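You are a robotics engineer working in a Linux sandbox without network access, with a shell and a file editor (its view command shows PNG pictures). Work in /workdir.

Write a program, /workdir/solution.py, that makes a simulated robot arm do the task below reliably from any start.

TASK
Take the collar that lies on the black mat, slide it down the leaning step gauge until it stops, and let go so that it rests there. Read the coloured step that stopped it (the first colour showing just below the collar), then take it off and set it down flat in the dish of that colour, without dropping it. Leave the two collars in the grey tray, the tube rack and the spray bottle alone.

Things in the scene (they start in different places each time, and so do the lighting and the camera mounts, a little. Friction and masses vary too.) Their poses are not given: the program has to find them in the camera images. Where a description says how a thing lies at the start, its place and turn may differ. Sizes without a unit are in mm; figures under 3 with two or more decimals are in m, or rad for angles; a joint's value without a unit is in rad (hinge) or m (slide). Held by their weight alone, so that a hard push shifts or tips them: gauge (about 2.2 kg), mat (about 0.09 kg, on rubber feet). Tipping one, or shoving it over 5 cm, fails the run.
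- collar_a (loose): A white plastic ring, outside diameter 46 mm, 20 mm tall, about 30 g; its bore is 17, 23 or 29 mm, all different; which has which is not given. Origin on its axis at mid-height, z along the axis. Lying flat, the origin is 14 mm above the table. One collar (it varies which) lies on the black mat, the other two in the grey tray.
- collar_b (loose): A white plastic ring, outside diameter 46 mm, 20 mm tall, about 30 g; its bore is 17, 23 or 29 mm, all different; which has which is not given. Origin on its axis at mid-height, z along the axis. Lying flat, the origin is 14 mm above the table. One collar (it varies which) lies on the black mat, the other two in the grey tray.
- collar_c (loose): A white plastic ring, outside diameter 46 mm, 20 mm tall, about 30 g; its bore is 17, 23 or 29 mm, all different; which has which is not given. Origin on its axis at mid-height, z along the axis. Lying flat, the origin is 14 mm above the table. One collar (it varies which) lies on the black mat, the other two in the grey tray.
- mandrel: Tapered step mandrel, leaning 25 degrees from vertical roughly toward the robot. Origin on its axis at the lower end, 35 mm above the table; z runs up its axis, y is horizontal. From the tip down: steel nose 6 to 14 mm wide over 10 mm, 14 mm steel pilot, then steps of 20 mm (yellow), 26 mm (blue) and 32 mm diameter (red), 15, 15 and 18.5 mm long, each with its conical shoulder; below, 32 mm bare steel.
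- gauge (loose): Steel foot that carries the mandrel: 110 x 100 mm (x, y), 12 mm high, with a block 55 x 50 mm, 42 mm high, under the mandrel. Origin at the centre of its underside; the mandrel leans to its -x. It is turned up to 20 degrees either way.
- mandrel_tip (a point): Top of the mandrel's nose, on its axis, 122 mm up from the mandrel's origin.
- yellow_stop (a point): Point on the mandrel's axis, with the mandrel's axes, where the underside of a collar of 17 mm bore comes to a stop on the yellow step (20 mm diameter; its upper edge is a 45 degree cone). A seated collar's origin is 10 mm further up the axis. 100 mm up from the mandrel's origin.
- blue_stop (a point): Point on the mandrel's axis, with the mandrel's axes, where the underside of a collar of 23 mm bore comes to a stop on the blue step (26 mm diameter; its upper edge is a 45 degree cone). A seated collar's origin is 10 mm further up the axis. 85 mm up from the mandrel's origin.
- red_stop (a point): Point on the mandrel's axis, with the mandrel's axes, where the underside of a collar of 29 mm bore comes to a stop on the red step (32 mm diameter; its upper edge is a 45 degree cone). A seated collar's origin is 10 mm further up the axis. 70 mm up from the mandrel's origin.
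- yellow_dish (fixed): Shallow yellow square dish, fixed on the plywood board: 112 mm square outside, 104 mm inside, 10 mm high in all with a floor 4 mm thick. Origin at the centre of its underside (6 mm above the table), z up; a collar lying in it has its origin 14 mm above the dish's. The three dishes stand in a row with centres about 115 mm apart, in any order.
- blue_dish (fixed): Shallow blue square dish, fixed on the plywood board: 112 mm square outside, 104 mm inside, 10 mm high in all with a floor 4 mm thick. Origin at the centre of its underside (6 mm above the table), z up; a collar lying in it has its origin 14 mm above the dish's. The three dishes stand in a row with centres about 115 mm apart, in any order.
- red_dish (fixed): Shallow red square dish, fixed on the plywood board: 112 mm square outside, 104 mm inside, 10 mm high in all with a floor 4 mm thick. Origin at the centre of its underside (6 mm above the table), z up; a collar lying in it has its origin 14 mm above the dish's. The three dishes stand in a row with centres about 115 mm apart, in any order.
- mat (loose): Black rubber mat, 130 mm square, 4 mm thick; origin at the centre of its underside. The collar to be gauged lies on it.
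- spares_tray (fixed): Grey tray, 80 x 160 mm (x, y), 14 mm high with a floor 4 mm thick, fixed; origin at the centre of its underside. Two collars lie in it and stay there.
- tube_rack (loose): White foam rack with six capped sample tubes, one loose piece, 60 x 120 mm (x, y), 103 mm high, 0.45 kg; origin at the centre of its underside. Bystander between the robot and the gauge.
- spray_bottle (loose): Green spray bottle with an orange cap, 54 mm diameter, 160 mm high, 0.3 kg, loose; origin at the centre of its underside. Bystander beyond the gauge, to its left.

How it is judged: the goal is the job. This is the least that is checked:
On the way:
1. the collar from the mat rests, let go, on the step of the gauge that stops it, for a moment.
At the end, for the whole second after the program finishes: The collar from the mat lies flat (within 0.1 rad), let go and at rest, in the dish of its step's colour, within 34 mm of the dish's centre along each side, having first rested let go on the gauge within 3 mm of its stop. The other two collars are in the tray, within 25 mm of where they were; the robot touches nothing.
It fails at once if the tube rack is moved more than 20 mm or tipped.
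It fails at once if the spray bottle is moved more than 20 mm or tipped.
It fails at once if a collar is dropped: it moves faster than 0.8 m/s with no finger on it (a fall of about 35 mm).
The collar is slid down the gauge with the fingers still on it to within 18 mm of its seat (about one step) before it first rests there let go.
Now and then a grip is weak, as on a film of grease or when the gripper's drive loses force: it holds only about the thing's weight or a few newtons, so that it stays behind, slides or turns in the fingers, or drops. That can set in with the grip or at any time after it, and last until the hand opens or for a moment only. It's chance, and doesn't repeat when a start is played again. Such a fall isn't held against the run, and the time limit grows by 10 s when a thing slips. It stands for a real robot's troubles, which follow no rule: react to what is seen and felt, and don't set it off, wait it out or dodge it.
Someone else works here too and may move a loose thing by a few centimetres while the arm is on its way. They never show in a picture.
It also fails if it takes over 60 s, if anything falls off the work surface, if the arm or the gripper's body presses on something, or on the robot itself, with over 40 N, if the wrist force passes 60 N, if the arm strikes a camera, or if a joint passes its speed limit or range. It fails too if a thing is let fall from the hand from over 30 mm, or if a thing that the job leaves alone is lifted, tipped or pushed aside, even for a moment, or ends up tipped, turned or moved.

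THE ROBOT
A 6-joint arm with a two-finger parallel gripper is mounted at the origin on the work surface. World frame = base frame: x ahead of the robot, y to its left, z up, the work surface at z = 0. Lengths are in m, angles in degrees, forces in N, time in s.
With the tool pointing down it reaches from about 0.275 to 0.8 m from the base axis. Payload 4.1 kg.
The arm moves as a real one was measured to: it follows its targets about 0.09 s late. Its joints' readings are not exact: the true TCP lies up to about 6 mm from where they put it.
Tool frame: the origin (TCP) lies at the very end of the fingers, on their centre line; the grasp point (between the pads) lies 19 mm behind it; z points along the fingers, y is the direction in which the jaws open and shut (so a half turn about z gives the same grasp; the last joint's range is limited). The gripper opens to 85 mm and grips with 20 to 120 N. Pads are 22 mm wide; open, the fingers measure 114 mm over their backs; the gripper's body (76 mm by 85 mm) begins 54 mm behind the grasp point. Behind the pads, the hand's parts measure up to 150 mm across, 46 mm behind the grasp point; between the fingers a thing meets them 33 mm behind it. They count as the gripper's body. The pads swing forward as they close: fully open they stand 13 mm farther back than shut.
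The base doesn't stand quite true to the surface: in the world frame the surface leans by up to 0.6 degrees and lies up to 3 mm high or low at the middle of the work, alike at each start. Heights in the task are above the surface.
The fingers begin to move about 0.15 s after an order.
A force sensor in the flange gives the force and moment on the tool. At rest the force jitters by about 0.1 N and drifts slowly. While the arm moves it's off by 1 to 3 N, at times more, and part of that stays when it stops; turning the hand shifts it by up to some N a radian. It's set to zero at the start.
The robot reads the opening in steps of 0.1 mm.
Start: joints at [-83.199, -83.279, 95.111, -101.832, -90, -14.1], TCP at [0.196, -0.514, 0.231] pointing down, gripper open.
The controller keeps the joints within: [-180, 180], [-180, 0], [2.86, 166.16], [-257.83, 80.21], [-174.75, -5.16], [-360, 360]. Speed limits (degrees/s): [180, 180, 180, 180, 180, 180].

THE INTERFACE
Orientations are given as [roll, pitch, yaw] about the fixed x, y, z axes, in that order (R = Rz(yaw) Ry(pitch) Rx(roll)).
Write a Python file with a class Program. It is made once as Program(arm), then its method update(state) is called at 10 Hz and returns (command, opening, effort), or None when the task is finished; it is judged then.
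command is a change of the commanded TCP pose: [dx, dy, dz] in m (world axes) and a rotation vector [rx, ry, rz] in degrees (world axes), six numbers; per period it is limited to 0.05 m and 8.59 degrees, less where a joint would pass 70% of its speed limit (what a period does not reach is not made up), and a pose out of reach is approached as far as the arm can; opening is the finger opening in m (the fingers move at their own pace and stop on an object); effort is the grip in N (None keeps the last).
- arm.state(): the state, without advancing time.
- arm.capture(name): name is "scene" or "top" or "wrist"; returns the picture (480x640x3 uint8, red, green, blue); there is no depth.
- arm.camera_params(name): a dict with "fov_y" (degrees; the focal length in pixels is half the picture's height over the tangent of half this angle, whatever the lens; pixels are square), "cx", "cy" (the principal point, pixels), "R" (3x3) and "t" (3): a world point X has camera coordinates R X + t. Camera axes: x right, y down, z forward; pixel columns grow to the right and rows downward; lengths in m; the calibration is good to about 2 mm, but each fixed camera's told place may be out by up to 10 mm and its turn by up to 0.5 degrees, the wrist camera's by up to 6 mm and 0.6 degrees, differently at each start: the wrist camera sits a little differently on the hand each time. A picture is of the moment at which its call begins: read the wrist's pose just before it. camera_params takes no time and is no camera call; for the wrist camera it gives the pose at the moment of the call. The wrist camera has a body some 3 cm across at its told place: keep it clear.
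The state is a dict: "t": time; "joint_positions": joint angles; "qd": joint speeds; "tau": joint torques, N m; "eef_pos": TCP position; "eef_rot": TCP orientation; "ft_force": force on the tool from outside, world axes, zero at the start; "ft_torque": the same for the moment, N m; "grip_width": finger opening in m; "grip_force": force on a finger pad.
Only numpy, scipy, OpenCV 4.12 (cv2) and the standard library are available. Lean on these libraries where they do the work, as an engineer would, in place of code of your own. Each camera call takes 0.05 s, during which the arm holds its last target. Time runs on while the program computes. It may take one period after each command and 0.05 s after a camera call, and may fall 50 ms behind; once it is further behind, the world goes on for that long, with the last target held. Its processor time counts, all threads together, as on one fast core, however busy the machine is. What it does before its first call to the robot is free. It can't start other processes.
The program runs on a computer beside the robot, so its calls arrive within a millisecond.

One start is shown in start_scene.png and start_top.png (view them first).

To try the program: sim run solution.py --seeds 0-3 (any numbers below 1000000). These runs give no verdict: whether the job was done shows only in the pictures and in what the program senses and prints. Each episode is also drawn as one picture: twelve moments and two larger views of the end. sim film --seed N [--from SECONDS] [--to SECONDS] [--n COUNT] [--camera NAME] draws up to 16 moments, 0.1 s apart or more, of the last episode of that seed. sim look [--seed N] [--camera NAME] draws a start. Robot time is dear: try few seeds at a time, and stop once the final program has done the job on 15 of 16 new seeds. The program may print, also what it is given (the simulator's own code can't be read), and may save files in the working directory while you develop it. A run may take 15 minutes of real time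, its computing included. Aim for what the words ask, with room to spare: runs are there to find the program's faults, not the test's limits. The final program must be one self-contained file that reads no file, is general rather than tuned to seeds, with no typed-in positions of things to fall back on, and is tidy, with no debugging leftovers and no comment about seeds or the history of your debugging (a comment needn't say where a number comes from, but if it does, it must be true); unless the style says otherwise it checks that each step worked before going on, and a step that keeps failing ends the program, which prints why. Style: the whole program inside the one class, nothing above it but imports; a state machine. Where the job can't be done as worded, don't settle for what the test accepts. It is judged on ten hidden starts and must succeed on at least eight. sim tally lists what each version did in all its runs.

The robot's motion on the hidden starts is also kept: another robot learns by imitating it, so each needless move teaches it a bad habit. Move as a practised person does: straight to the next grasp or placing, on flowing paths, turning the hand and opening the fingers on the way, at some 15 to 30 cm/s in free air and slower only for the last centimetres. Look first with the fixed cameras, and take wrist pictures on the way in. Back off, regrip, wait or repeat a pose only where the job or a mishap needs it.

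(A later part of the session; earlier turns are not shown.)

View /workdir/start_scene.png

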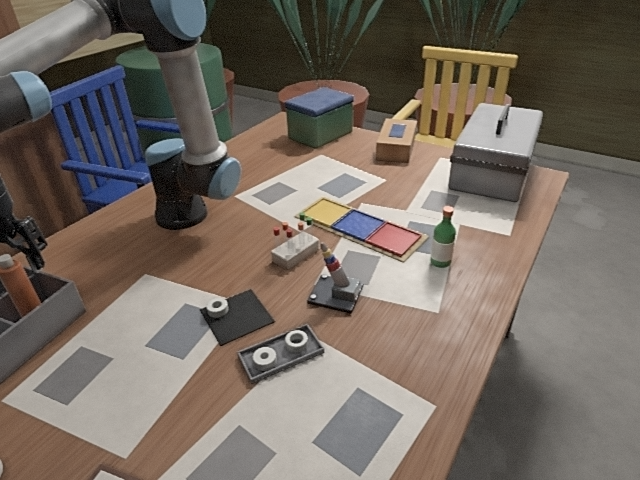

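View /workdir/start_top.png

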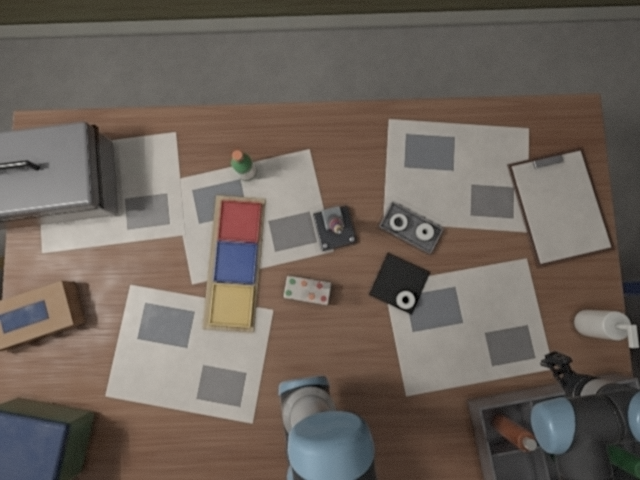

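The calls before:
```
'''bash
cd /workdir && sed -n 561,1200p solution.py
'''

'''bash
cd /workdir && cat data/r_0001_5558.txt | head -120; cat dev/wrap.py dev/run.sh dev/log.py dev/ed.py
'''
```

```text
            table=np.column_stack([points - start, turned[:, None] * turn, run[-1] - run]),
            clock=0.0, left=run[-1], correction=np.zeros(6), waited=0, stuck=False)

    @staticmethod
    def _periods(route):
        """For each period on a route, whether a wrist picture is due: more often near the end."""
        since = 0
        while route.clock < route.times[-1]:
            since += 1
            due = since >= (2 if route.left < 0.04 else 3) and route.left > 0.006
            since = 0 if due else since
            yield due

    def _follow(self, route, goal, sure):
        """One period along a route, bending it to the goal as now known.

        The straight run at the end is made only when the goal is sure and lined up.
        """
        error = self._difference(goal, route.goal) - route.correction
        size = max(np.linalg.norm(error[:3]) / 0.025, np.linalg.norm(error[3:]) / 0.12, 1.0)
        route.correction += 0.5 * error / size
        if sure and np.linalg.norm(error[:3]) < 0.005:
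            route.clock += self.DT
        else:
            ahead = route.gate_time - route.clock
            route.clock += np.clip(0.5 * ahead, -self.DT, self.DT)
            route.waited += ahead < self.DT
            route.stuck = route.waited > 15
        row = np.array([np.interp(route.clock, route.times, column) for column in route.table.T])
        route.left = row[6]
        return self._command(self._moved(self._moved(route.start, row[:6]), route.correction))

    # ------------------------------------------------------------------ pictures

    def _look(self, name):
        """A picture with its gradients and its projection from the world (and the hand)."""
        state, camera = self.arm.state(), self.arm.camera_params(name)
        image = self.arm.capture(name).astype(np.float32)
        focal = image.shape[0] / 2 / np.tan(np.radians(camera["fov_y"]) / 2)
        lens = np.array([[focal, 0, camera["cx"]], [0, focal, camera["cy"]], [0, 0, 1]])
        soft = cv2.GaussianBlur(cv2.sqrt(image + 8), (0, 0), 0.8)
        view = SimpleNamespace(
            image=image, world=lens @ np.column_stack([camera["R"], camera["t"]]),
            gx=cv2.Sobel(soft, -1, 1, 0, scale=0.125), gy=cv2.Sobel(soft, -1, 0, 1, scale=0.125))
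        if name == "wrist":
            view.tool = self._tool(state)
            view.told = view.world @ view.tool
            self._remount(view)
        return view

    def _remount(self, view):
        view.hand = view.told @ self.mount
        view.world = view.hand @ np.linalg.inv(view.tool)

    @staticmethod
    def _project(camera, points):
        pixels = points @ camera[:, :3].T + camera[:, 3]
        return pixels[..., :2] / np.maximum(pixels[..., 2:], 1e-3)

    @staticmethod
    def _eye(camera):
        return -np.linalg.solve(camera[:, :3], camera[:, 3])

    @staticmethod
    def _sample(image, pixels):
        return cv2.remap(image, pixels.astype(np.float32), None, cv2.INTER_LINEAR)

    @staticmethod
    def _plan_view(view, low, high, z, step):
        """The picture as a map of a level plane: columns along x, rows along y."""
        plane = np.array([[step, 0, low[0]], [0, step, low[1]], [0, 0, z], [0, 0, 1]])
        size = tuple(int(n) for n in np.round((high - low) / step))
        return cv2.warpPerspective(view.image, view.world @ plane, size,
                                   flags=cv2.INTER_LINEAR | cv2.WARP_INVERSE_MAP)

    @staticmethod
    def _tint(pixels, colour):
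        """How strongly pixels show a colour, whatever their brightness."""
        r, g, b = np.moveaxis(pixels, -1, 0)
        if colour == "yellow":
            excess = np.minimum(r, g) - b - 0.5 * np.abs(r - g)
        elif colour == "red":
            excess = r - g - np.abs(g - b)
        elif colour == "blue":
            excess = b - np.maximum(r, g)
        else:
            excess = g - np.maximum(r, b)
        return excess / (r + g + b + 30)

    @staticmethod
    def _grid(reach, step):
        axes = [np.arange(-int(r / step), int(r / step) + 1) * step for r in reach]
        return np.stack(np.meshgrid(*axes), axis=-1).reshape(-1, 3)

    @staticmethod
    def _peaks(scores, count, level, gap):
        """Columns and rows of the highest few peaks above a level; blanks them in the scores."""
        peaks = []
        for _ in range(count):
            _, score, _, peak = cv2.minMaxLoc(scores)
            if score > level:
                peaks.append(peak)
                cv2.circle(scores, peak, gap, 0, -1)
        return peaks

    # ------------------------------------------------------------------ outlines
    # An outline is an array of short segments (n, 2, 3) in the thing's own frame.

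    @staticmethod
    def _line(a, b, count):
        points = np.linspace(a, b, count + 1)
        return np.stack([points[:-1], points[1:]], axis=1)

    @staticmethod
    def _arc(radius, z, middle, half_angle, count):
        angles = middle + np.linspace(-half_angle, half_angle, count + 1)
        points = np.column_stack([radius * np.cos(angles), radius * np.sin(angles),
                                  np.full(count + 1, z)])
        return np.stack([points[:-1], points[1:]], axis=1)

    def _flanks(self, eye, r0, z0, r1, z1, count):
        """The two silhouette lines of a cone or cylinder round the z axis."""
        radius_at_eye = r0 + (r1 - r0) * (eye[2] - z0) / (z1 - z0)
        half = np.arccos(np.clip(radius_at_eye / np.hypot(eye[0], eye[1]), -1, 1))
        return np.concatenate([
            self._line([r0 * np.cos(a), r0 * np.sin(a), z0], [r1 * np.cos(a), r1 * np.sin(a), z1],
                       count) for a in np.arctan2(eye[1], eye[0]) + np.array([-half, half])])

    def _pad_outline(self):
        """Edges of the wide open finger pads in the tool frame, as measured in wrist pictures."""
        x, tip, root, lines = 0.0102, -0.013, -0.0472, []
        for side, visible in ((-1, 0.020), (1, 0.034)):
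            face, plate, back = side * (self.WIDE / 2 + np.array([-0.0003, 0.0019, 0.0070]))
            lines += [self._line([x, face, tip], [x, back, tip], 6),
                      self._line([x, face, tip], [-x, face, tip], 8),
                      self._line([-x, face, tip], [-x, face, tip - visible], 8),
                      self._line([x, back, tip], [x, back, root], 8),
                      self._line([x, plate, tip], [x, plate, root], 8),
                      self._line([x, plate, root], [x, back, root], 4)]
        return np.concatenate(lines)

    def _collar_outline(self, eye):
        """The collar's edges; its bevels put the silhouette a little inside its faces."""
        edge_on = abs(eye[2]) < 0.35 * np.linalg.norm(eye)
        radius, half, near = 0.0228, 0.0097 if edge_on else 0.0085, np.arctan2(eye[1], eye[0])
        parts = [self._arc(radius, -half, near, 1.35, 20),
                 self._arc(radius, self.HALF_HEIGHT, near, 1.1, 8),
                 self._flanks(eye, radius, -half, radius, half, 10 if edge_on else 3),
                 self._arc(radius, half, near + np.pi, 1.65, 12 if edge_on else 22)]
        if self.size and not edge_on:
            parts.append(self._bore_outline(self.size))
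        return np.concatenate(parts) * [1, 1, np.sign(eye[2])]

    def _bore_outline(self, size):
        return self._arc(self.BORES[size] / 2 + 0.0002, 0.0091, 0, np.pi, 20)

    def _foot_outline(self, eye):
        """The silhouette of the gauge's foot, in the gauge frame."""
        to_level = self._gauge_pose([0, 0], 0)
        eye = (to_level @ [*eye, 1])[:3] - [self.FOOT_FROM_TIP, 0, 0]
        corners = np.array([[1, 1, 0], [-1, 1, 0], [-1, -1, 0], [1, -1, 0]]) * [0.0545, 0.0495, 0]
        lines = []
        for a, b in zip(corners, np.roll(corners, -1, axis=0)):
            faces_eye = (eye - a) @ (a + b) > 0
            shift = [self.FOOT_FROM_TIP, 0, (0.001 if faces_eye else 0.011) - self.TIP_HEIGHT]
            lines.append(self._line(a + shift, b + shift, 8))
        return np.concatenate(lines) @ to_level[:3, :3]

    def _gauge_outline(self, eye):
        near = np.arctan2(eye[1], eye[0])
        parts = [self._flanks(eye, 0.0068, -0.010, 0.003, 0.0, 3),
                 self._flanks(eye, 0.0068, -0.018, 0.0068, -0.010, 2),
                 self._arc(0.0068, -0.0205, near, 1.3, 8), self._foot_outline(eye)]
        for radius, low, high in self.STEPS.values():
            radius -= 0.0002
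            parts += [self._flanks(eye, radius, low, radius, high, 4),
                      self._arc(radius, low, near, 1.3, 12)]
        return np.concatenate(parts)

    # ------------------------------------------------------------------ fitting outlines

    @staticmethod
    def _spread(millimetres, degrees):
        return np.diag(np.append(np.array(millimetres) / 1000, np.radians(degrees)) ** 2)

    def _belief(self, pose, millimetres, degrees):
        return SimpleNamespace(pose=pose, spread=self._spread(millimetres, degrees))

    def _normals(self, camera, outline):
        ends = self._project(camera, outline)
        normals = (ends[:, 1] - ends[:, 0])[:, ::-1] * [-1, 1]
        return ends.mean(axis=1), normals / (np.linalg.norm(normals, axis=1)[:, None] + 1e-9)

    def _contrast(self, view, pixels, normals):
        """Edge strength across each segment, at a row of pixels per segment."""
        normals = normals.astype(np.float32)[:, None]
        slope = (self._sample(view.gx, pixels) * normals[..., :1]
                 + self._sample(view.gy, pixels) * normals[..., 1:])
        return np.sqrt(np.einsum("ijk,ijk->ij", slope, slope))

    def _sweep(self, view, camera, model, poses, shifts):
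        """Score and pose of the best match of an outline over some poses and shifts."""
        best = -1.0, None
        for pose in poses:
            placed = camera @ pose
            outline = model(self._eye(placed))
            _, normals = self._normals(placed, outline)
            rays = ((outline.mean(axis=1) @ placed[:, :3].T + placed[:, 3]).astype(np.float32)
                    .T[:, :, None] + (camera[:, :3] @ shifts.T).astype(np.float32)[:, None])
            contrast = self._contrast(view, cv2.merge(list(rays[:2] / rays[2])), normals)
            scores = (contrast / (contrast + 0.5)).mean(axis=0)
            if scores.max() > best[0]:
                best = scores.max(), self._pose(pose[:3, :3], pose[:3, 3] + shifts[scores.argmax()])
        return best

    def _fit(self, view, camera, model, pose, prior, spread):
        """Robustly fit an outline to the nearest edges, from a start pose and with a prior.

        Returns the pose, its covariance and the share of the visible outline that lies on edges.
        """
        known = np.linalg.inv(spread)
        for reach in (4.0, 2.5, 2.5):
            outline = model(self._eye(camera @ pose))
            pixels, normals = self._normals(camera @ pose, outline)
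            offsets = np.arange(-reach - 0.5, reach + 0.6, 0.5)
            profile = self._contrast(view, pixels[:, None] + offsets[:, None] * normals[:, None],
                                     normals)
            inner = profile[:, 1:-1]
            peaks = (inner >= profile[:, :-2]) & (inner > profile[:, 2:])
            merit = peaks * inner / (inner + 0.5) * np.exp(-0.5 * (offsets[1:-1] / reach) ** 2)
            rows, at = np.arange(len(pixels)), merit.argmax(axis=1)
            before, peak, after = (profile[rows, at + k] for k in range(3))
            curve = np.minimum(before - 2 * peak + after, -1e-6)
            gaps = offsets[at + 1] + 0.25 * np.clip((before - after) / curve, -1, 1)
            trust = peaks[rows, at] * np.clip((peak - 0.12) / 0.4, 0, 1)

            levers = outline.mean(axis=1) @ pose[:3, :3].T
            depths = (levers + pose[:3, 3]) @ camera[2, :3] + camera[2, 3]
            across = (normals * pixels).sum(axis=1)[:, None]
            slopes = (normals @ camera[:2, :3] - across * camera[2, :3]) / depths[:, None]
            jacobian = np.hstack([slopes, np.cross(levers, slopes)])
            pull, change = known @ self._difference(prior, pose), np.zeros(6)
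            for _ in range(4):
                misfit = (gaps - jacobian @ change) / (0.35 * reach)
                weights = trust / (1 + misfit ** 2) / 1.5 ** 2
                information = known + jacobian.T @ (weights[:, None] * jacobian)
                change = np.linalg.solve(information, jacobian.T @ (weights * gaps) + pull)
            pose = self._moved(pose, change)
        hits = np.sum((trust > 0.2) & (np.abs(gaps - jacobian @ change) < 1.2))
        visible = max(np.sum(profile.min(axis=1) > 0), 0.7 * len(pixels))
        return pose, np.linalg.inv(information), hits / visible

    def _refine(self, belief, view, camera, model, start, loose, drift):
        """Update a belief from a picture, and tell whether the thing was seen.

        A fit that agrees with the belief is merged with it; one that does not means that the
        thing has moved, and replaces it if it is a good one.
        """
        fits = [self._fit(view, camera, model, pose, pose, loose) for pose in (belief.pose, start)]
        pose, spread, support = fits[int(fits[1][2] > fits[0][2] + 0.05)]
        jump = self._difference(pose, belief.pose)
        doubt = spread + belief.spread + self._spread([0.7] * 3, [0.7] * 3)
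        agrees = jump @ np.linalg.solve(doubt, jump) < 20
        if support < (0.5 if agrees else 0.65):
            return False
        if agrees:
            pose, spread, _ = self._fit(view, camera, model, pose, belief.pose,
                                        belief.spread + drift)
        belief.pose, belief.spread = pose, spread
        return True

    # ------------------------------------------------------------------ fixed cameras

    @staticmethod
    def _band(plan, step, inner, outer):
        """The mean of a plan view over a ring round each point."""
        size = int(outer / step)
        radii = step * np.hypot(*np.mgrid[-size:size + 1, -size:size + 1])
        kernel = ((radii >= inner) & (radii <= outer)).astype(np.float32)
        return cv2.filter2D(plan, -1, kernel / kernel.sum())

    def _changes(self):
        """Places where something collar-sized has appeared since the start, likeliest first."""
        step, (low, high) = 0.004, self.WORK_AREA
        total = 0
        for name, first in self.first_views.items():
            before, now = (cv2.GaussianBlur(self._plan_view(view, low, high, 0.02, step), (3, 3), 0)
                           for view in (first, self._look(name)))
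            now *= np.median((before + 1) / (now + 1))
            change = np.clip(np.abs(now - before).max(axis=2) - 6, 0, 40)
            spots = self._band(change, step, 0, 0.025) - 2 * self._band(change, step, 0.055, 0.08)
            total = total + self._band(np.maximum(spots, 0), step, 0, 0.02)
        places = [low + step * np.array(peak) for peak in self._peaks(total, 4, 2.0, 14)]
        return [place for place in places
                if self.pick_place is None or np.linalg.norm(place - self.pick_place[:2]) > 0.03]

    def _survey_collars(self, top):
        """Of three white rings, the mat's is the one that lies apart and on the darkest ground."""
        step, (low, high) = 0.002, self.WORK_AREA
        white = self._plan_view(top, low, high, 0.024, step).min(axis=2)
        bore, ring, ground = (self._band(white, step, *radii)
                              for radii in ((0, 0.006), (0.015, 0.021), (0.027, 0.034)))
        peaks = self._peaks(ring - np.maximum(ground, bore), 3, 35, 20)
        if len(peaks) < 3:
            return False
        places = low + step * np.array(peaks)
        pairs = [np.delete(places, k, axis=0) for k in range(3)]
        pick = np.argmin([ground[peak[::-1]] + 1000 * np.linalg.norm(a - b)
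                          for peak, (a, b) in zip(peaks, pairs)])
        self.spares, self.last_seen = pairs[pick], places[pick]
        self.collar = self._belief(self._pose(np.eye(3), [*places[pick], 0.014]),
                                   [15, 15, 5], [0.5, 0.5, 1])
        return True

    def _step_spots(self, view, pose):
        """For each step, a point on the side of it that faces the camera."""
        toward = self._eye(view.world @ pose)[:2]
        toward /= np.linalg.norm(toward)
        return {name: (pose @ [*(radius * toward), (low + high) / 2 + 0.001, 1])[:3]
                for name, (radius, low, high) in self.STEPS.items()}

    def _find_steps(self, view, pose, reach, step, count):
        """Gauge poses near a pose at which yellow, blue and red show one above the other."""
        shifts = self._grid([*reach, 0], step).reshape(2 * int(reach[1] / step) + 1, -1, 3)
        soft = cv2.blur(view.image, (3, 3))
        tints = [self._tint(self._sample(soft, self._project(view.world, spot + shifts)), name)
                 for name, spot in self._step_spots(view, pose).items()]
        peaks = self._peaks(cv2.blur(np.min(tints, axis=0), (2, 2)), count, 0.0, 12)
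        return [self._pose(pose[:3, :3], pose[:3, 3] + shifts[peak[::-1]]) for peak in peaks]

    def _survey_gauge(self, top, scene):
        """The coloured steps show from the side; the foot's place and turn show from above."""
        low, high = self.WORK_AREA
        middle = self._gauge_pose((low + high) / 2, 0)
        for guess in self._find_steps(scene, middle, (high - low) / 2, 0.004, 4):
            blue = guess[:2, 3] + [self.STEPS_FROM_TIP, 0]
            poses = [self._gauge_pose(blue - self.STEPS_FROM_TIP * np.array([np.cos(a), np.sin(a)]), a)
                     for a in np.radians(np.arange(-24, 25, 4))]
            score, pose = self._sweep(top, top.world, self._foot_outline, poses,
                                      self._grid([0.04, 0.04, 0], 0.003))
            foot = self._plan_view(top, self._foot(pose) - 0.04, self._foot(pose) + 0.04, 0.012, 0.004)
            if score > 0.45 and np.median(np.ptp(foot, axis=2)) < 20:
                self.gauge = self._belief(pose, [20, 20, 5], [0.5, 0.5, 10])
                return True
        return False

    def _survey_dishes(self, top):
        step, (low, high) = 0.004, self.WORK_AREA
        plan = self._plan_view(top, low, high, 0.012, step)
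        for colour in self.BORES:
            cover = cv2.blur(np.clip(self._tint(plan, colour), 0, 0.15), (27, 27))
            _, score, _, place = cv2.minMaxLoc(cover)
            if score < 0.03:
                return False
            self.dishes[colour] = low + step * np.array(place)
        return True

    def _survey_bystanders(self, top):
        """The bottle is the large green patch; the rack shows by its green and red caps."""
        step, (low, high) = 0.002, self.WORK_AREA
        plan = self._plan_view(top, low, high, 0.1, step)
        green, red = (np.maximum(self._tint(plan, colour), 0) for colour in ("green", "red"))
        bottles = self._peaks(cv2.blur(green, (19, 19)), 1, 0.02, 0)
        green, red = (cv2.blur(tint, (5, 5)) - cv2.blur(tint, (15, 15)) for tint in (green, red))
        for peak in bottles:
            cv2.circle(green, peak, 35, 0, -1)
        caps = self._peaks(green, 2, 0.008, 9)
        if caps:
            caps += self._peaks(red * cv2.circle(np.zeros_like(red), caps[0], 48, 1, -1), 2, 0.02, 9)
        self.bystanders = ([[*(low + step * np.array(peak)), 0.160, 0.035] for peak in bottles]
                           + [[*(low + step * np.array(peak)), 0.103, 0.025] for peak in caps])

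    def _colour_below_collar(self, scene):
        """Go up the steps from the red one; the last that shows is the one under the collar."""
        spots = self._step_spots(scene, self.gauge.pose)
        centre, axis = self.collar.pose[:3, 3], self.collar.pose[:3, 2]
        toward = np.cross(axis, np.cross(self._eye(scene.world) - centre, axis))
        spots["white"] = centre + 0.023 * toward / np.linalg.norm(toward)
        pixels = {name: self._project(scene.world, spot) for name, spot in spots.items()}
        red = self._tint(scene.image, "red")
        window = self._grid([12, 12, 0], 1.0)[None, :, :2]
        match = self._sample(cv2.blur(red, (5, 5)) - cv2.blur(red, (19, 19)),
                             pixels["red"] + window)[0]
        if match.max() < 0.03:
            return None
        patch = window[0, match > 0.8 * match.max()].mean(axis=0) + self._grid([2, 2, 0], 1.0)[:, :2]
        warmth = {}
        for name, pixel in pixels.items():
            rgb = self._sample(scene.image, (pixel + patch)[None])[0]
            warmth[name] = rgb @ [0.5, 0.5, -1] / (rgb.sum(axis=1) + 30)
        white = np.median(warmth["white"])
        if np.percentile(warmth["blue"], 20) > white - 0.013:
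            return "red"
        return "yellow" if np.percentile(warmth["yellow"], 80) > white + 0.013 else "blue"

    # ------------------------------------------------------------------ wrist camera

    def _calibrate(self, view):
        """Find how the camera sits on the hand from where it sees the open pads."""
        outline = self._pad_outline()
        _, start = self._sweep(view, view.told, lambda eye: outline, [np.eye(4)],
                               self._grid([0.009, 0.008, 0.010], 0.00125))
        pose, _, support = self._fit(view, view.told, lambda eye: outline, start, np.eye(4),
                                     self._spread([4] * 3, [0.35] * 3))
        if support > max(self.calibration - 0.03, 0.6):
            self.mount, self.calibration = pose, support
            self._remount(view)
        return self.calibration > 0

    def _in_sight(self, view, point, border):
        column, row = self._project(view.world, point)
        return border < column < 640 - border and border < row < 440 - border

    def _match_collar(self, view, pose, reach):
        """Score and pose of the best collar near a pose, the spare ones aside."""
        distance = np.linalg.norm(self._eye(view.world) - pose[:3, 3])
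        shifts = self._grid([reach, reach, 0], max(distance / 200, 0.0012))
        if not self._on_gauge(pose):
            shifts = shifts[cdist(pose[:2, 3] + shifts[:, :2], self.spares).min(axis=1) > 0.035]
        if len(shifts) == 0:
            return 0.0, None
        return self._sweep(view, view.world, self._collar_outline, [pose], shifts)

    def _find_collar(self, view, places):
        """Look for a lost collar on the gauge, then lying in view, then on its rim.

        On its rim it is easily mistaken, so that is tried only at the likely places.
        """
        tiles = self.target[:3, 3] * [1, 1, 0] + self._grid([0.29, 0.29, 0], 0.07)
        near_gauge = np.linalg.norm(self.last_seen - self.gauge.pose[:2, 3]) < 0.12
        seated = [self._along(stop) for stop in self.SEATS.values() if near_gauge]
        lying = [self._pose(np.eye(3), tile + 0.013 * self.UP) for tile in tiles]
        turns = Rotation.from_euler("yz", [[90, yaw] for yaw in range(0, 180, 8)], degrees=True)
        standing = [self._pose(turn, [*place, 0.025])
                    for place in places for turn in turns.as_matrix()]
        for guesses, reach, best in ((seated, 0.005, 0.7), (lying, 0.036, 0.7), (standing, 0.04, 0.66)):
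            matches = [self._match_collar(view, guess, reach) for guess in guesses
                       if self._in_sight(view, guess[:3, 3], -30)]
            matches = [match for match in matches if match[0] > 0 and self._is_white(view, match[1])]
            found = None
            for _, pose in sorted(matches, key=lambda match: -match[0])[:8]:
                for _ in range(2):
                    pose, _, support = self._fit(view, view.world, self._collar_outline, pose,
                                                 pose, self._spread([10, 10, 6], [8, 8, 8]))
                if support > best and self._is_white(view, pose):
                    best, found = support, pose
            if found is not None:
                upward = np.diag([1, -1, -1, 1]) if found[2, 2] < 0 else np.eye(4)
                self.collar = self._belief(found @ upward, [4, 4, 4], [5, 5, 5])
                return True
        return False

    def _is_white(self, view, pose):
        """Whether a collar at a pose would be in sight and is bright and without colour."""
        eye = self._eye(view.world @ pose)
        near = np.arctan2(eye[1], eye[0])
        if abs(eye[2]) > 0.6 * np.linalg.norm(eye):
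            surface = self._arc(0.019, np.copysign(self.HALF_HEIGHT, eye[2]), near, np.pi, 16)
        else:
            surface = self._arc(0.023, 0, near, 1.1, 16)
        rgb = self._sample(view.image, self._project(view.world @ pose, surface)).reshape(-1, 3)
        white = (rgb.min(axis=1) > 80) & (rgb.min(axis=1) > 0.84 * rgb.max(axis=1))
        return white.mean() > 0.75 and self._in_sight(view, pose[:3, 3], 25)

    def _track_collar(self, view, reach):
        """Follow the collar while it is not held, and size its bore when first seen."""
        if not self._in_sight(view, self.collar.pose[:3, 3], 20):
            return False
        _, start = self._match_collar(view, self.collar.pose, reach)
        if start is None or not self._refine(
                self.collar, view, view.world, self._collar_outline, start,
                self._spread([10, 10, 6], [3] * 3), self._spread([0.7] * 3, [0.1] * 3)):
            return False
        self.last_seen = self.collar.pose[:2, 3]
        if self.size is None:
            scores = {size: self._sweep(view, view.world, lambda eye: self._bore_outline(size),
                                        [self.collar.pose], np.zeros((1, 3)))[0]
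                      for size in self.BORES}
            second, first = sorted(scores, key=scores.get)[1:]
            if scores[first] > scores[second] + 0.15:
                self.size = first
        return self.size is not None

    def _track_held(self, view):
        """Follow the collar in the fingers, where it can slide and turn about the jaw axis."""
        poses = [self._moved(self.held.pose, np.array([0, 0, 0, 0, turn, 0]))
                 for turn in np.radians([0, -10, 10, -20, 20, -30])]
        _, start = self._sweep(view, view.hand, self._collar_outline, poses,
                               self._grid([0.009, 0, 0.009], 0.001))
        found = self._refine(self.held, view, view.hand, self._collar_outline, start,
                             self._spread([5, 1, 5], [1, 10, 1]),
                             self._spread([0.2] * 3, [0.3] * 3))
        if found:
            self.last_seen = view.tool[:2, 3]
        rims = np.concatenate([self._arc(0.025, z, 0, np.pi, 16)[:, 0] for z in (-0.011, 0.011)])
        cover = cv2.convexHull(self._project(view.hand @ self.held.pose, rims).astype(np.int32))
        for gradient in (view.gx, view.gy):
            cv2.fillConvexPoly(gradient, cover, (0, 0, 0))
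        return found

    def _track_gauge(self, view):
        """Follow the gauge: where it was, or where its coloured steps now show."""
        guesses = [self.gauge.pose, *self._find_steps(view, self.gauge.pose, (0.07, 0.07), 0.002, 1)]
        poses = [self._moved(pose, np.array([0, -self.STEPS_FROM_TIP * turn, 0, 0, 0, turn]))
                 for pose in guesses if self._in_sight(view, pose[:3, 3], 40)
                 for turn in np.radians([0, -5, 5, -10, 10])]
        if not poses:
            return False
        _, start = self._sweep(view, view.world, self._gauge_outline, poses,
                               self._grid([0.010, 0.010, 0], 0.001))
        return self._refine(self.gauge, view, view.world, self._gauge_outline, start,
                            self._spread([10, 10, 6], [0.5, 0.5, 10]),
                            self._spread([0.5] * 3, [0.1, 0.1, 0.3]))

    def _track_dish(self, view):
        """Take the dish's centre from a picture that shows the whole of it."""
        centre = self.dishes[self.colour]
        floor = self._plan_view(view, centre - 0.03, centre + 0.03, 0.014, 0.003)
        level = max(0.55 * np.median(self._tint(floor, self.colour)), 0.03)
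        plan = self._plan_view(view, centre - 0.1, centre + 0.1, 0.014, 0.001)
        mask = (self._tint(plan, self.colour) > level).astype(np.uint8)
        patches, _ = cv2.findContours(mask, cv2.RETR_EXTERNAL, cv2.CHAIN_APPROX_SIMPLE)
        if patches:
            middle, sides, _ = cv2.minAreaRect(max(patches, key=cv2.contourArea))
            if all(102 < side < 118 for side in sides):
                self.dishes[self.colour] = centre - 0.1 + np.array(middle) / 1000
```

```text
0.00 STATE _reach
0.30    collar True [0.46, 1.0, 1.0] [ 455.1 -326.9   16. ] ax [-0.1 -0.1] sd [1.5 1.8 2.6] 
0.65    collar True [0.68, 0.72, 0.64] [ 455.1 -326.7   15.8] ax [-0.2 -0.2] sd [1.  1.3 2.1] 
1.00    collar True [0.64, 0.64, 0.63] [ 455.5 -326.5   15.3] ax [-0.3 -0.3] sd [0.5 0.8 1.7] 
1.35    collar True [0.67, 0.67, 0.64] [ 455.9 -327.    14.9] ax [-0.3 -0.3] sd [0.2 0.4 1.4] 
1.70    collar True [0.61, 0.61, 0.63] [ 456.2 -327.5   14.4] ax [-0.4 -0.3] sd [0.4 0.2 1. ] 
1.95    collar True [0.79, 0.79, 0.78] [ 456.4 -327.8   14.1] ax [-0.3 -0.3] sd [0.3 0.2 0.7] 
2.20    collar True [0.96, 0.96, 0.92] [ 455.8 -327.9   13.5] ax [-0.2 -0.2] sd [0.3 0.1 0.5] 
2.55 STATE _grip
3.05 STATE _carry
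3.25    held True [0.86, 0.86, 0.84] [-0.3 -0.2 -6.6] ax [ 1.4 -0.4] sd [0.3 0.1 0.5] 
3.60    held True [0.79, 0.79, 0.72] [-0.3 -0.2 -6.7] ax [ 1.2 -0.4] sd [0.2 0.1 0.4] 
3.95    held True [0.78, 0.78, 0.76] [-0.3 -0.2 -6.6] ax [ 1.2 -0.5] sd [0.2 0.1 0.3] 
4.30    held True [0.78, 0.78, 0.74] [-0.4 -0.1 -6.6] ax [ 1.7 -0.4] sd [0.2 0.1 0.3] 
4.65 STATE _search
5.25    changes [[ 516. -108.] [ 220.  216.] [ 512. -240.]]
5.25    find True [ 522.3 -108.2    5. ] [0. 0. 1.] [0.99, 0.47, 0.55, 0.42, 0.37, 0.38, 0.3, 0.17]
5.25 STATE _reach
5.77    collar True [0.97, 0.97, 0.97] [ 522.2 -108.6    5. ] ax [0.7 2.6] sd [0.3 0.6 2.2] 
6.12    collar True [0.95, 0.93, 0.92] [ 520.8 -108.7    5.4] ax [1.4 2.9] sd [0.2 0.4 1.6] 
6.47    collar True [0.87, 0.87, 0.89] [ 520.8 -107.7    5.8] ax [1.5 2.3] sd [0.3 0.2 0.9] 
6.72    collar True [0.86, 0.86, 0.84] [ 520.5 -107.1    6.7] ax [1.2 1.8] sd [0.3 0.1 0.6] 
6.97    collar True [0.92, 0.92, 0.88] [ 520.3 -107.1    7.3] ax [1.3 1.7] sd [0.3 0.1 0.5] 
7.22    collar True [0.86, 0.86, 0.86] [ 520.5 -107.     7.8] ax [1.3 1.7] sd [0.3 0.1 0.5] 
7.67 STATE _grip
8.17 STATE _carry
8.37    held True [0.83, 0.83, 0.84] [ 0.3 -0.1 -7.4] ax [0.  0.2] sd [0.3 0.2 0.5] 
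8.72    held True [0.82, 0.82, 0.83] [ 0.3 -0.1 -7.5] ax [-0.1  0.5] sd [0.2 0.1 0.4] 
9.07    held True [0.83, 0.83, 0.83] [ 0.4  0.  -7.4] ax [0.2 0.6] sd [0.2 0.1 0.3] 
9.42    held True [0.91, 0.91, 0.88] [ 0.4  0.  -7.4] ax [0.3 0.8] sd [0.2 0.1 0.3] 
9.42    gauge True [0.33, 0.59, 0.57] [557.7  94.8 143. ] ax [-24.6   2.7] sd [0.4 0.4 1.7] yaw -6.4
9.67    held True [0.83, 0.83, 0.8] [ 0.3  0.  -7.4] ax [0.4 0.9] sd [0.2 0.1 0.3] 
9.67    gauge True [0.46, 0.65, 0.53] [557.3  92.8 146.3] ax [-24.6   2.8] sd [0.3 0.3 1.3] yaw -6.7
9.92    held True [0.87, 0.87, 0.82] [ 0.3  0.  -7.4] ax [0.5 0.9] sd [0.2 0.1 0.3] 
9.92    gauge True [0.52, 0.67] [565.7  90.  141.2] ax [-24.2   3.2] sd [0.4 0.4 2.1] yaw -7.1
10.17    held True [0.83, 0.83, 0.84] [ 0.3  0.1 -7.4] ax [0.6 0.9] sd [0.2 0.1 0.3] 
10.17    gauge True [0.68, 0.68, 0.67] [566.1  89.9 141. ] ax [-24.    3.2] sd [0.3 0.4 1.7] yaw -7.1
10.42    held True [0.84, 0.84, 0.83] [ 0.3  0.  -7.4] ax [0.6 0.9] sd [0.2 0.1 0.3] 
10.42    gauge True [0.61, 0.61, 0.6] [565.9  90.4 141.4] ax [-23.8   3.3] sd [0.3 0.4 1.4] yaw -7.0
10.67 STATE _slide
11.67 STATE _read
12.47    collar True [0.37, 0.88, 0.88] [566.9  89.9 133.1] ax [-27.8   3. ] sd [0.1 0.2 0.6] 
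12.77 STATE _grip
13.27 STATE _withdraw
13.77 STATE _deliver
13.97    held True [0.83, 0.83, 0.78] [-1.6  0.1 -7.9] ax [-2.1  0.1] sd [0.3 0.2 0.5] 
13.97    dish [320. 412.]
14.32    held True [0.78, 0.78, 0.76] [-1.6  0.1 -7.8] ax [-2.2  0.1] sd [0.2 0.1 0.4] 
14.32    dish [320. 412.]
14.67    held True [0.89, 0.89, 0.91] [-1.6  0.1 -7.8] ax [-2.4  0.1] sd [0.2 0.1 0.3] 
14.67    dish [315.9 392.3]
15.02    held True [0.84, 0.84, 0.88] [-1.6  0.1 -7.8] ax [-2.4  0.2] sd [0.2 0.1 0.3] 
15.02    dish [312.6 396.2]
15.37    held True [0.88, 0.88, 0.87] [-1.6  0.2 -7.7] ax [-2.4  0.2] sd [0.2 0.1 0.3] 
15.37    dish [314.8 397.3]
17.32 STATE _leave
17.92    collar True [0.93, 0.93, 0.92] [315.1 397.3  20.5] ax [0.  1.9] sd [0.3 0.4 1. ] 
17.92 STATE end


_Base = Program
import pickle as _pk, os as _os, time as _tm
np.set_printoptions(precision=1, suppress=True, linewidth=170)
class _Arm:
    def __init__(s, arm, owner): s.a, s.o = arm, owner
    def state(s): return s.a.state()
    def camera_params(s, n): return s.a.camera_params(n)
    def capture(s, n):
        st, p = s.a.state(), s.a.camera_params(n); im = s.a.capture(n)
        s.o.pics.append((n + ':' + s.o.step.__name__, st, p, im)); return im
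class Program(_Base):
    HOOK = None
    def __init__(s, arm):
        s.pics, s.log, s.txt = [], [], []; s.name = None
        super().__init__(_Arm(arm, s))
    def note(s, *a): s.txt.append('%.2f ' % s.state['t'] + ' '.join(str(x) for x in a))
    def _fit(s, *a):
        r = super()._fit(*a); s.sup.append(round(r[2], 2)); return r
    sup = []
    def _refine(s, b, *a):
        s.sup = []; r = super()._refine(b, *a)
        n = 'collar' if b is s.collar else 'held' if b is s.held else 'gauge'
        ax = b.pose[:3, 2]
        s.note('  ', n, r, [float(x) for x in s.sup], b.pose[:3, 3] * 1e3, 'ax', np.degrees(np.arcsin(ax[:2])), 'sd', np.sqrt(np.diag(b.spread))[:3] * 1e3, ('yaw %.1f' % np.degrees(s._yaw(b.pose))) if n == 'gauge' else '')
        return r
    def _track_dish(s, v):
        super()._track_dish(v); s.note('   dish', s.dishes[s.colour] * 1e3)
    def update(s, st):
        t = _tm.process_time()
        try:
            if s.HOOK: s.HOOK(st)
            r = super().update(st)
        except Exception:
            import traceback; traceback.print_exc(); print(traceback.format_exc()); r = None
        t = _tm.process_time() - t
        n = s.step.__name__ if s.step else 'end'
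        if n != s.name: s.name = n; s.note('STATE', n)
        s.log.append((st, s.target.copy(), n, t, s.gauge.pose.copy() if s.gauge else None, s.held.pose.copy() if s.held else None))
        if r is None or st['t'] > 58:
            key = '%04d_%04d' % tuple(abs(s.pics[0][2]['t'][:2] * 1e4) % 1e4)
            info = dict(mount=s.mount, by=s.bystanders, txt=s.txt, size=s.size)
            _pk.dump((s.log, s.pics[:70], info), open('/workdir/data/r_%s.pkl' % key, 'wb'))
            open('/workdir/data/r_%s.txt' % key, 'w').write('\n'.join(s.txt) + '\n')
            print('key', key, 'max cpu %.3f' % max(l[3] for l in s.log[1:]), ' '.join(x.split()[0] + x.split()[2] for x in s.txt if 'STATE' in x))
        return r
    def _changes(s):
        r = super()._changes(); s.note('   changes', np.array(r) * 1e3 if r else r); s.txt[-1] = s.txt[-1].replace('\n', ''); return r
    def _find_collar(s, v, c):
        s.sup = []; r = super()._find_collar(v, c); s.note('   find', r, s.collar.pose[:3, 3] * 1e3, s.collar.pose[:3, 2], [float(x) for x in s.sup[1::2]]); return r
cat solution.py dev/wrap.py $2 > dev/w_sol.py; sim run dev/w_sol.py --seeds $1
import pickle,numpy as np,sys
from scipy.spatial.transform import Rotation as Ro
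np.set_printoptions(precision=1,suppress=True,linewidth=170)
log,pics,info=pickle.load(open('data/r_%s.pkl'%sys.argv[1],'rb'));a,b=map(float,sys.argv[2:4])
print(np.array(info['by'])*1e3,info['mount'][:3,3]*1e3);pp=None
for st,T,n,c,G,Hd in log:
    v=0 if pp is None else np.linalg.norm(T[:3,3]-pp)*1e4;pp=T[:3,3]
    if a<=st['t']<=b:
        s='%.2f %-9s'%(st['t'],n)+f"{st['eef_pos']*1e3} v{v:.0f} rot{st['eef_rot']} F{st['ft_force']} w{st['grip_width']*1e3:.1f} g{st['grip_force']:.0f} cpu{c*1e3:.0f}"
        if n in('_slide','_withdraw','_read') :
            B=np.eye(4);B[:3,:3]=Ro.from_euler('xyz',st['eef_rot'],degrees=True).as_matrix();B[:3,3]=st['eef_pos']
            s+=f" G{(np.linalg.inv(G)@B@Hd)[:3,3]*1e3-[0,0,10]} Fg{G[:3,:3].T@st['ft_force']}"
        print(s)
import re
class Ed:
    def __init__(s): s.t=open('/workdir/solution.py').read()
    def rep(s,a,b):
        assert s.t.count(a)==1,(s.t.count(a),a); s.t=s.t.replace(a,b)
    def fn(s,name,new):
        m=re.search(r'(    @staticmethod\n)?    def %s\(.*?\n(?=\n    (def |@|# ---)|\Z)'%name,s.t,re.S); assert m,name
        s.t=s.t[:m.start()]+(new.strip('\n')+'\n' if new else '')+s.t[m.end()+(0 if new else 1):]
    def save(s): open('/workdir/solution.py','w').write(s.t)
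```

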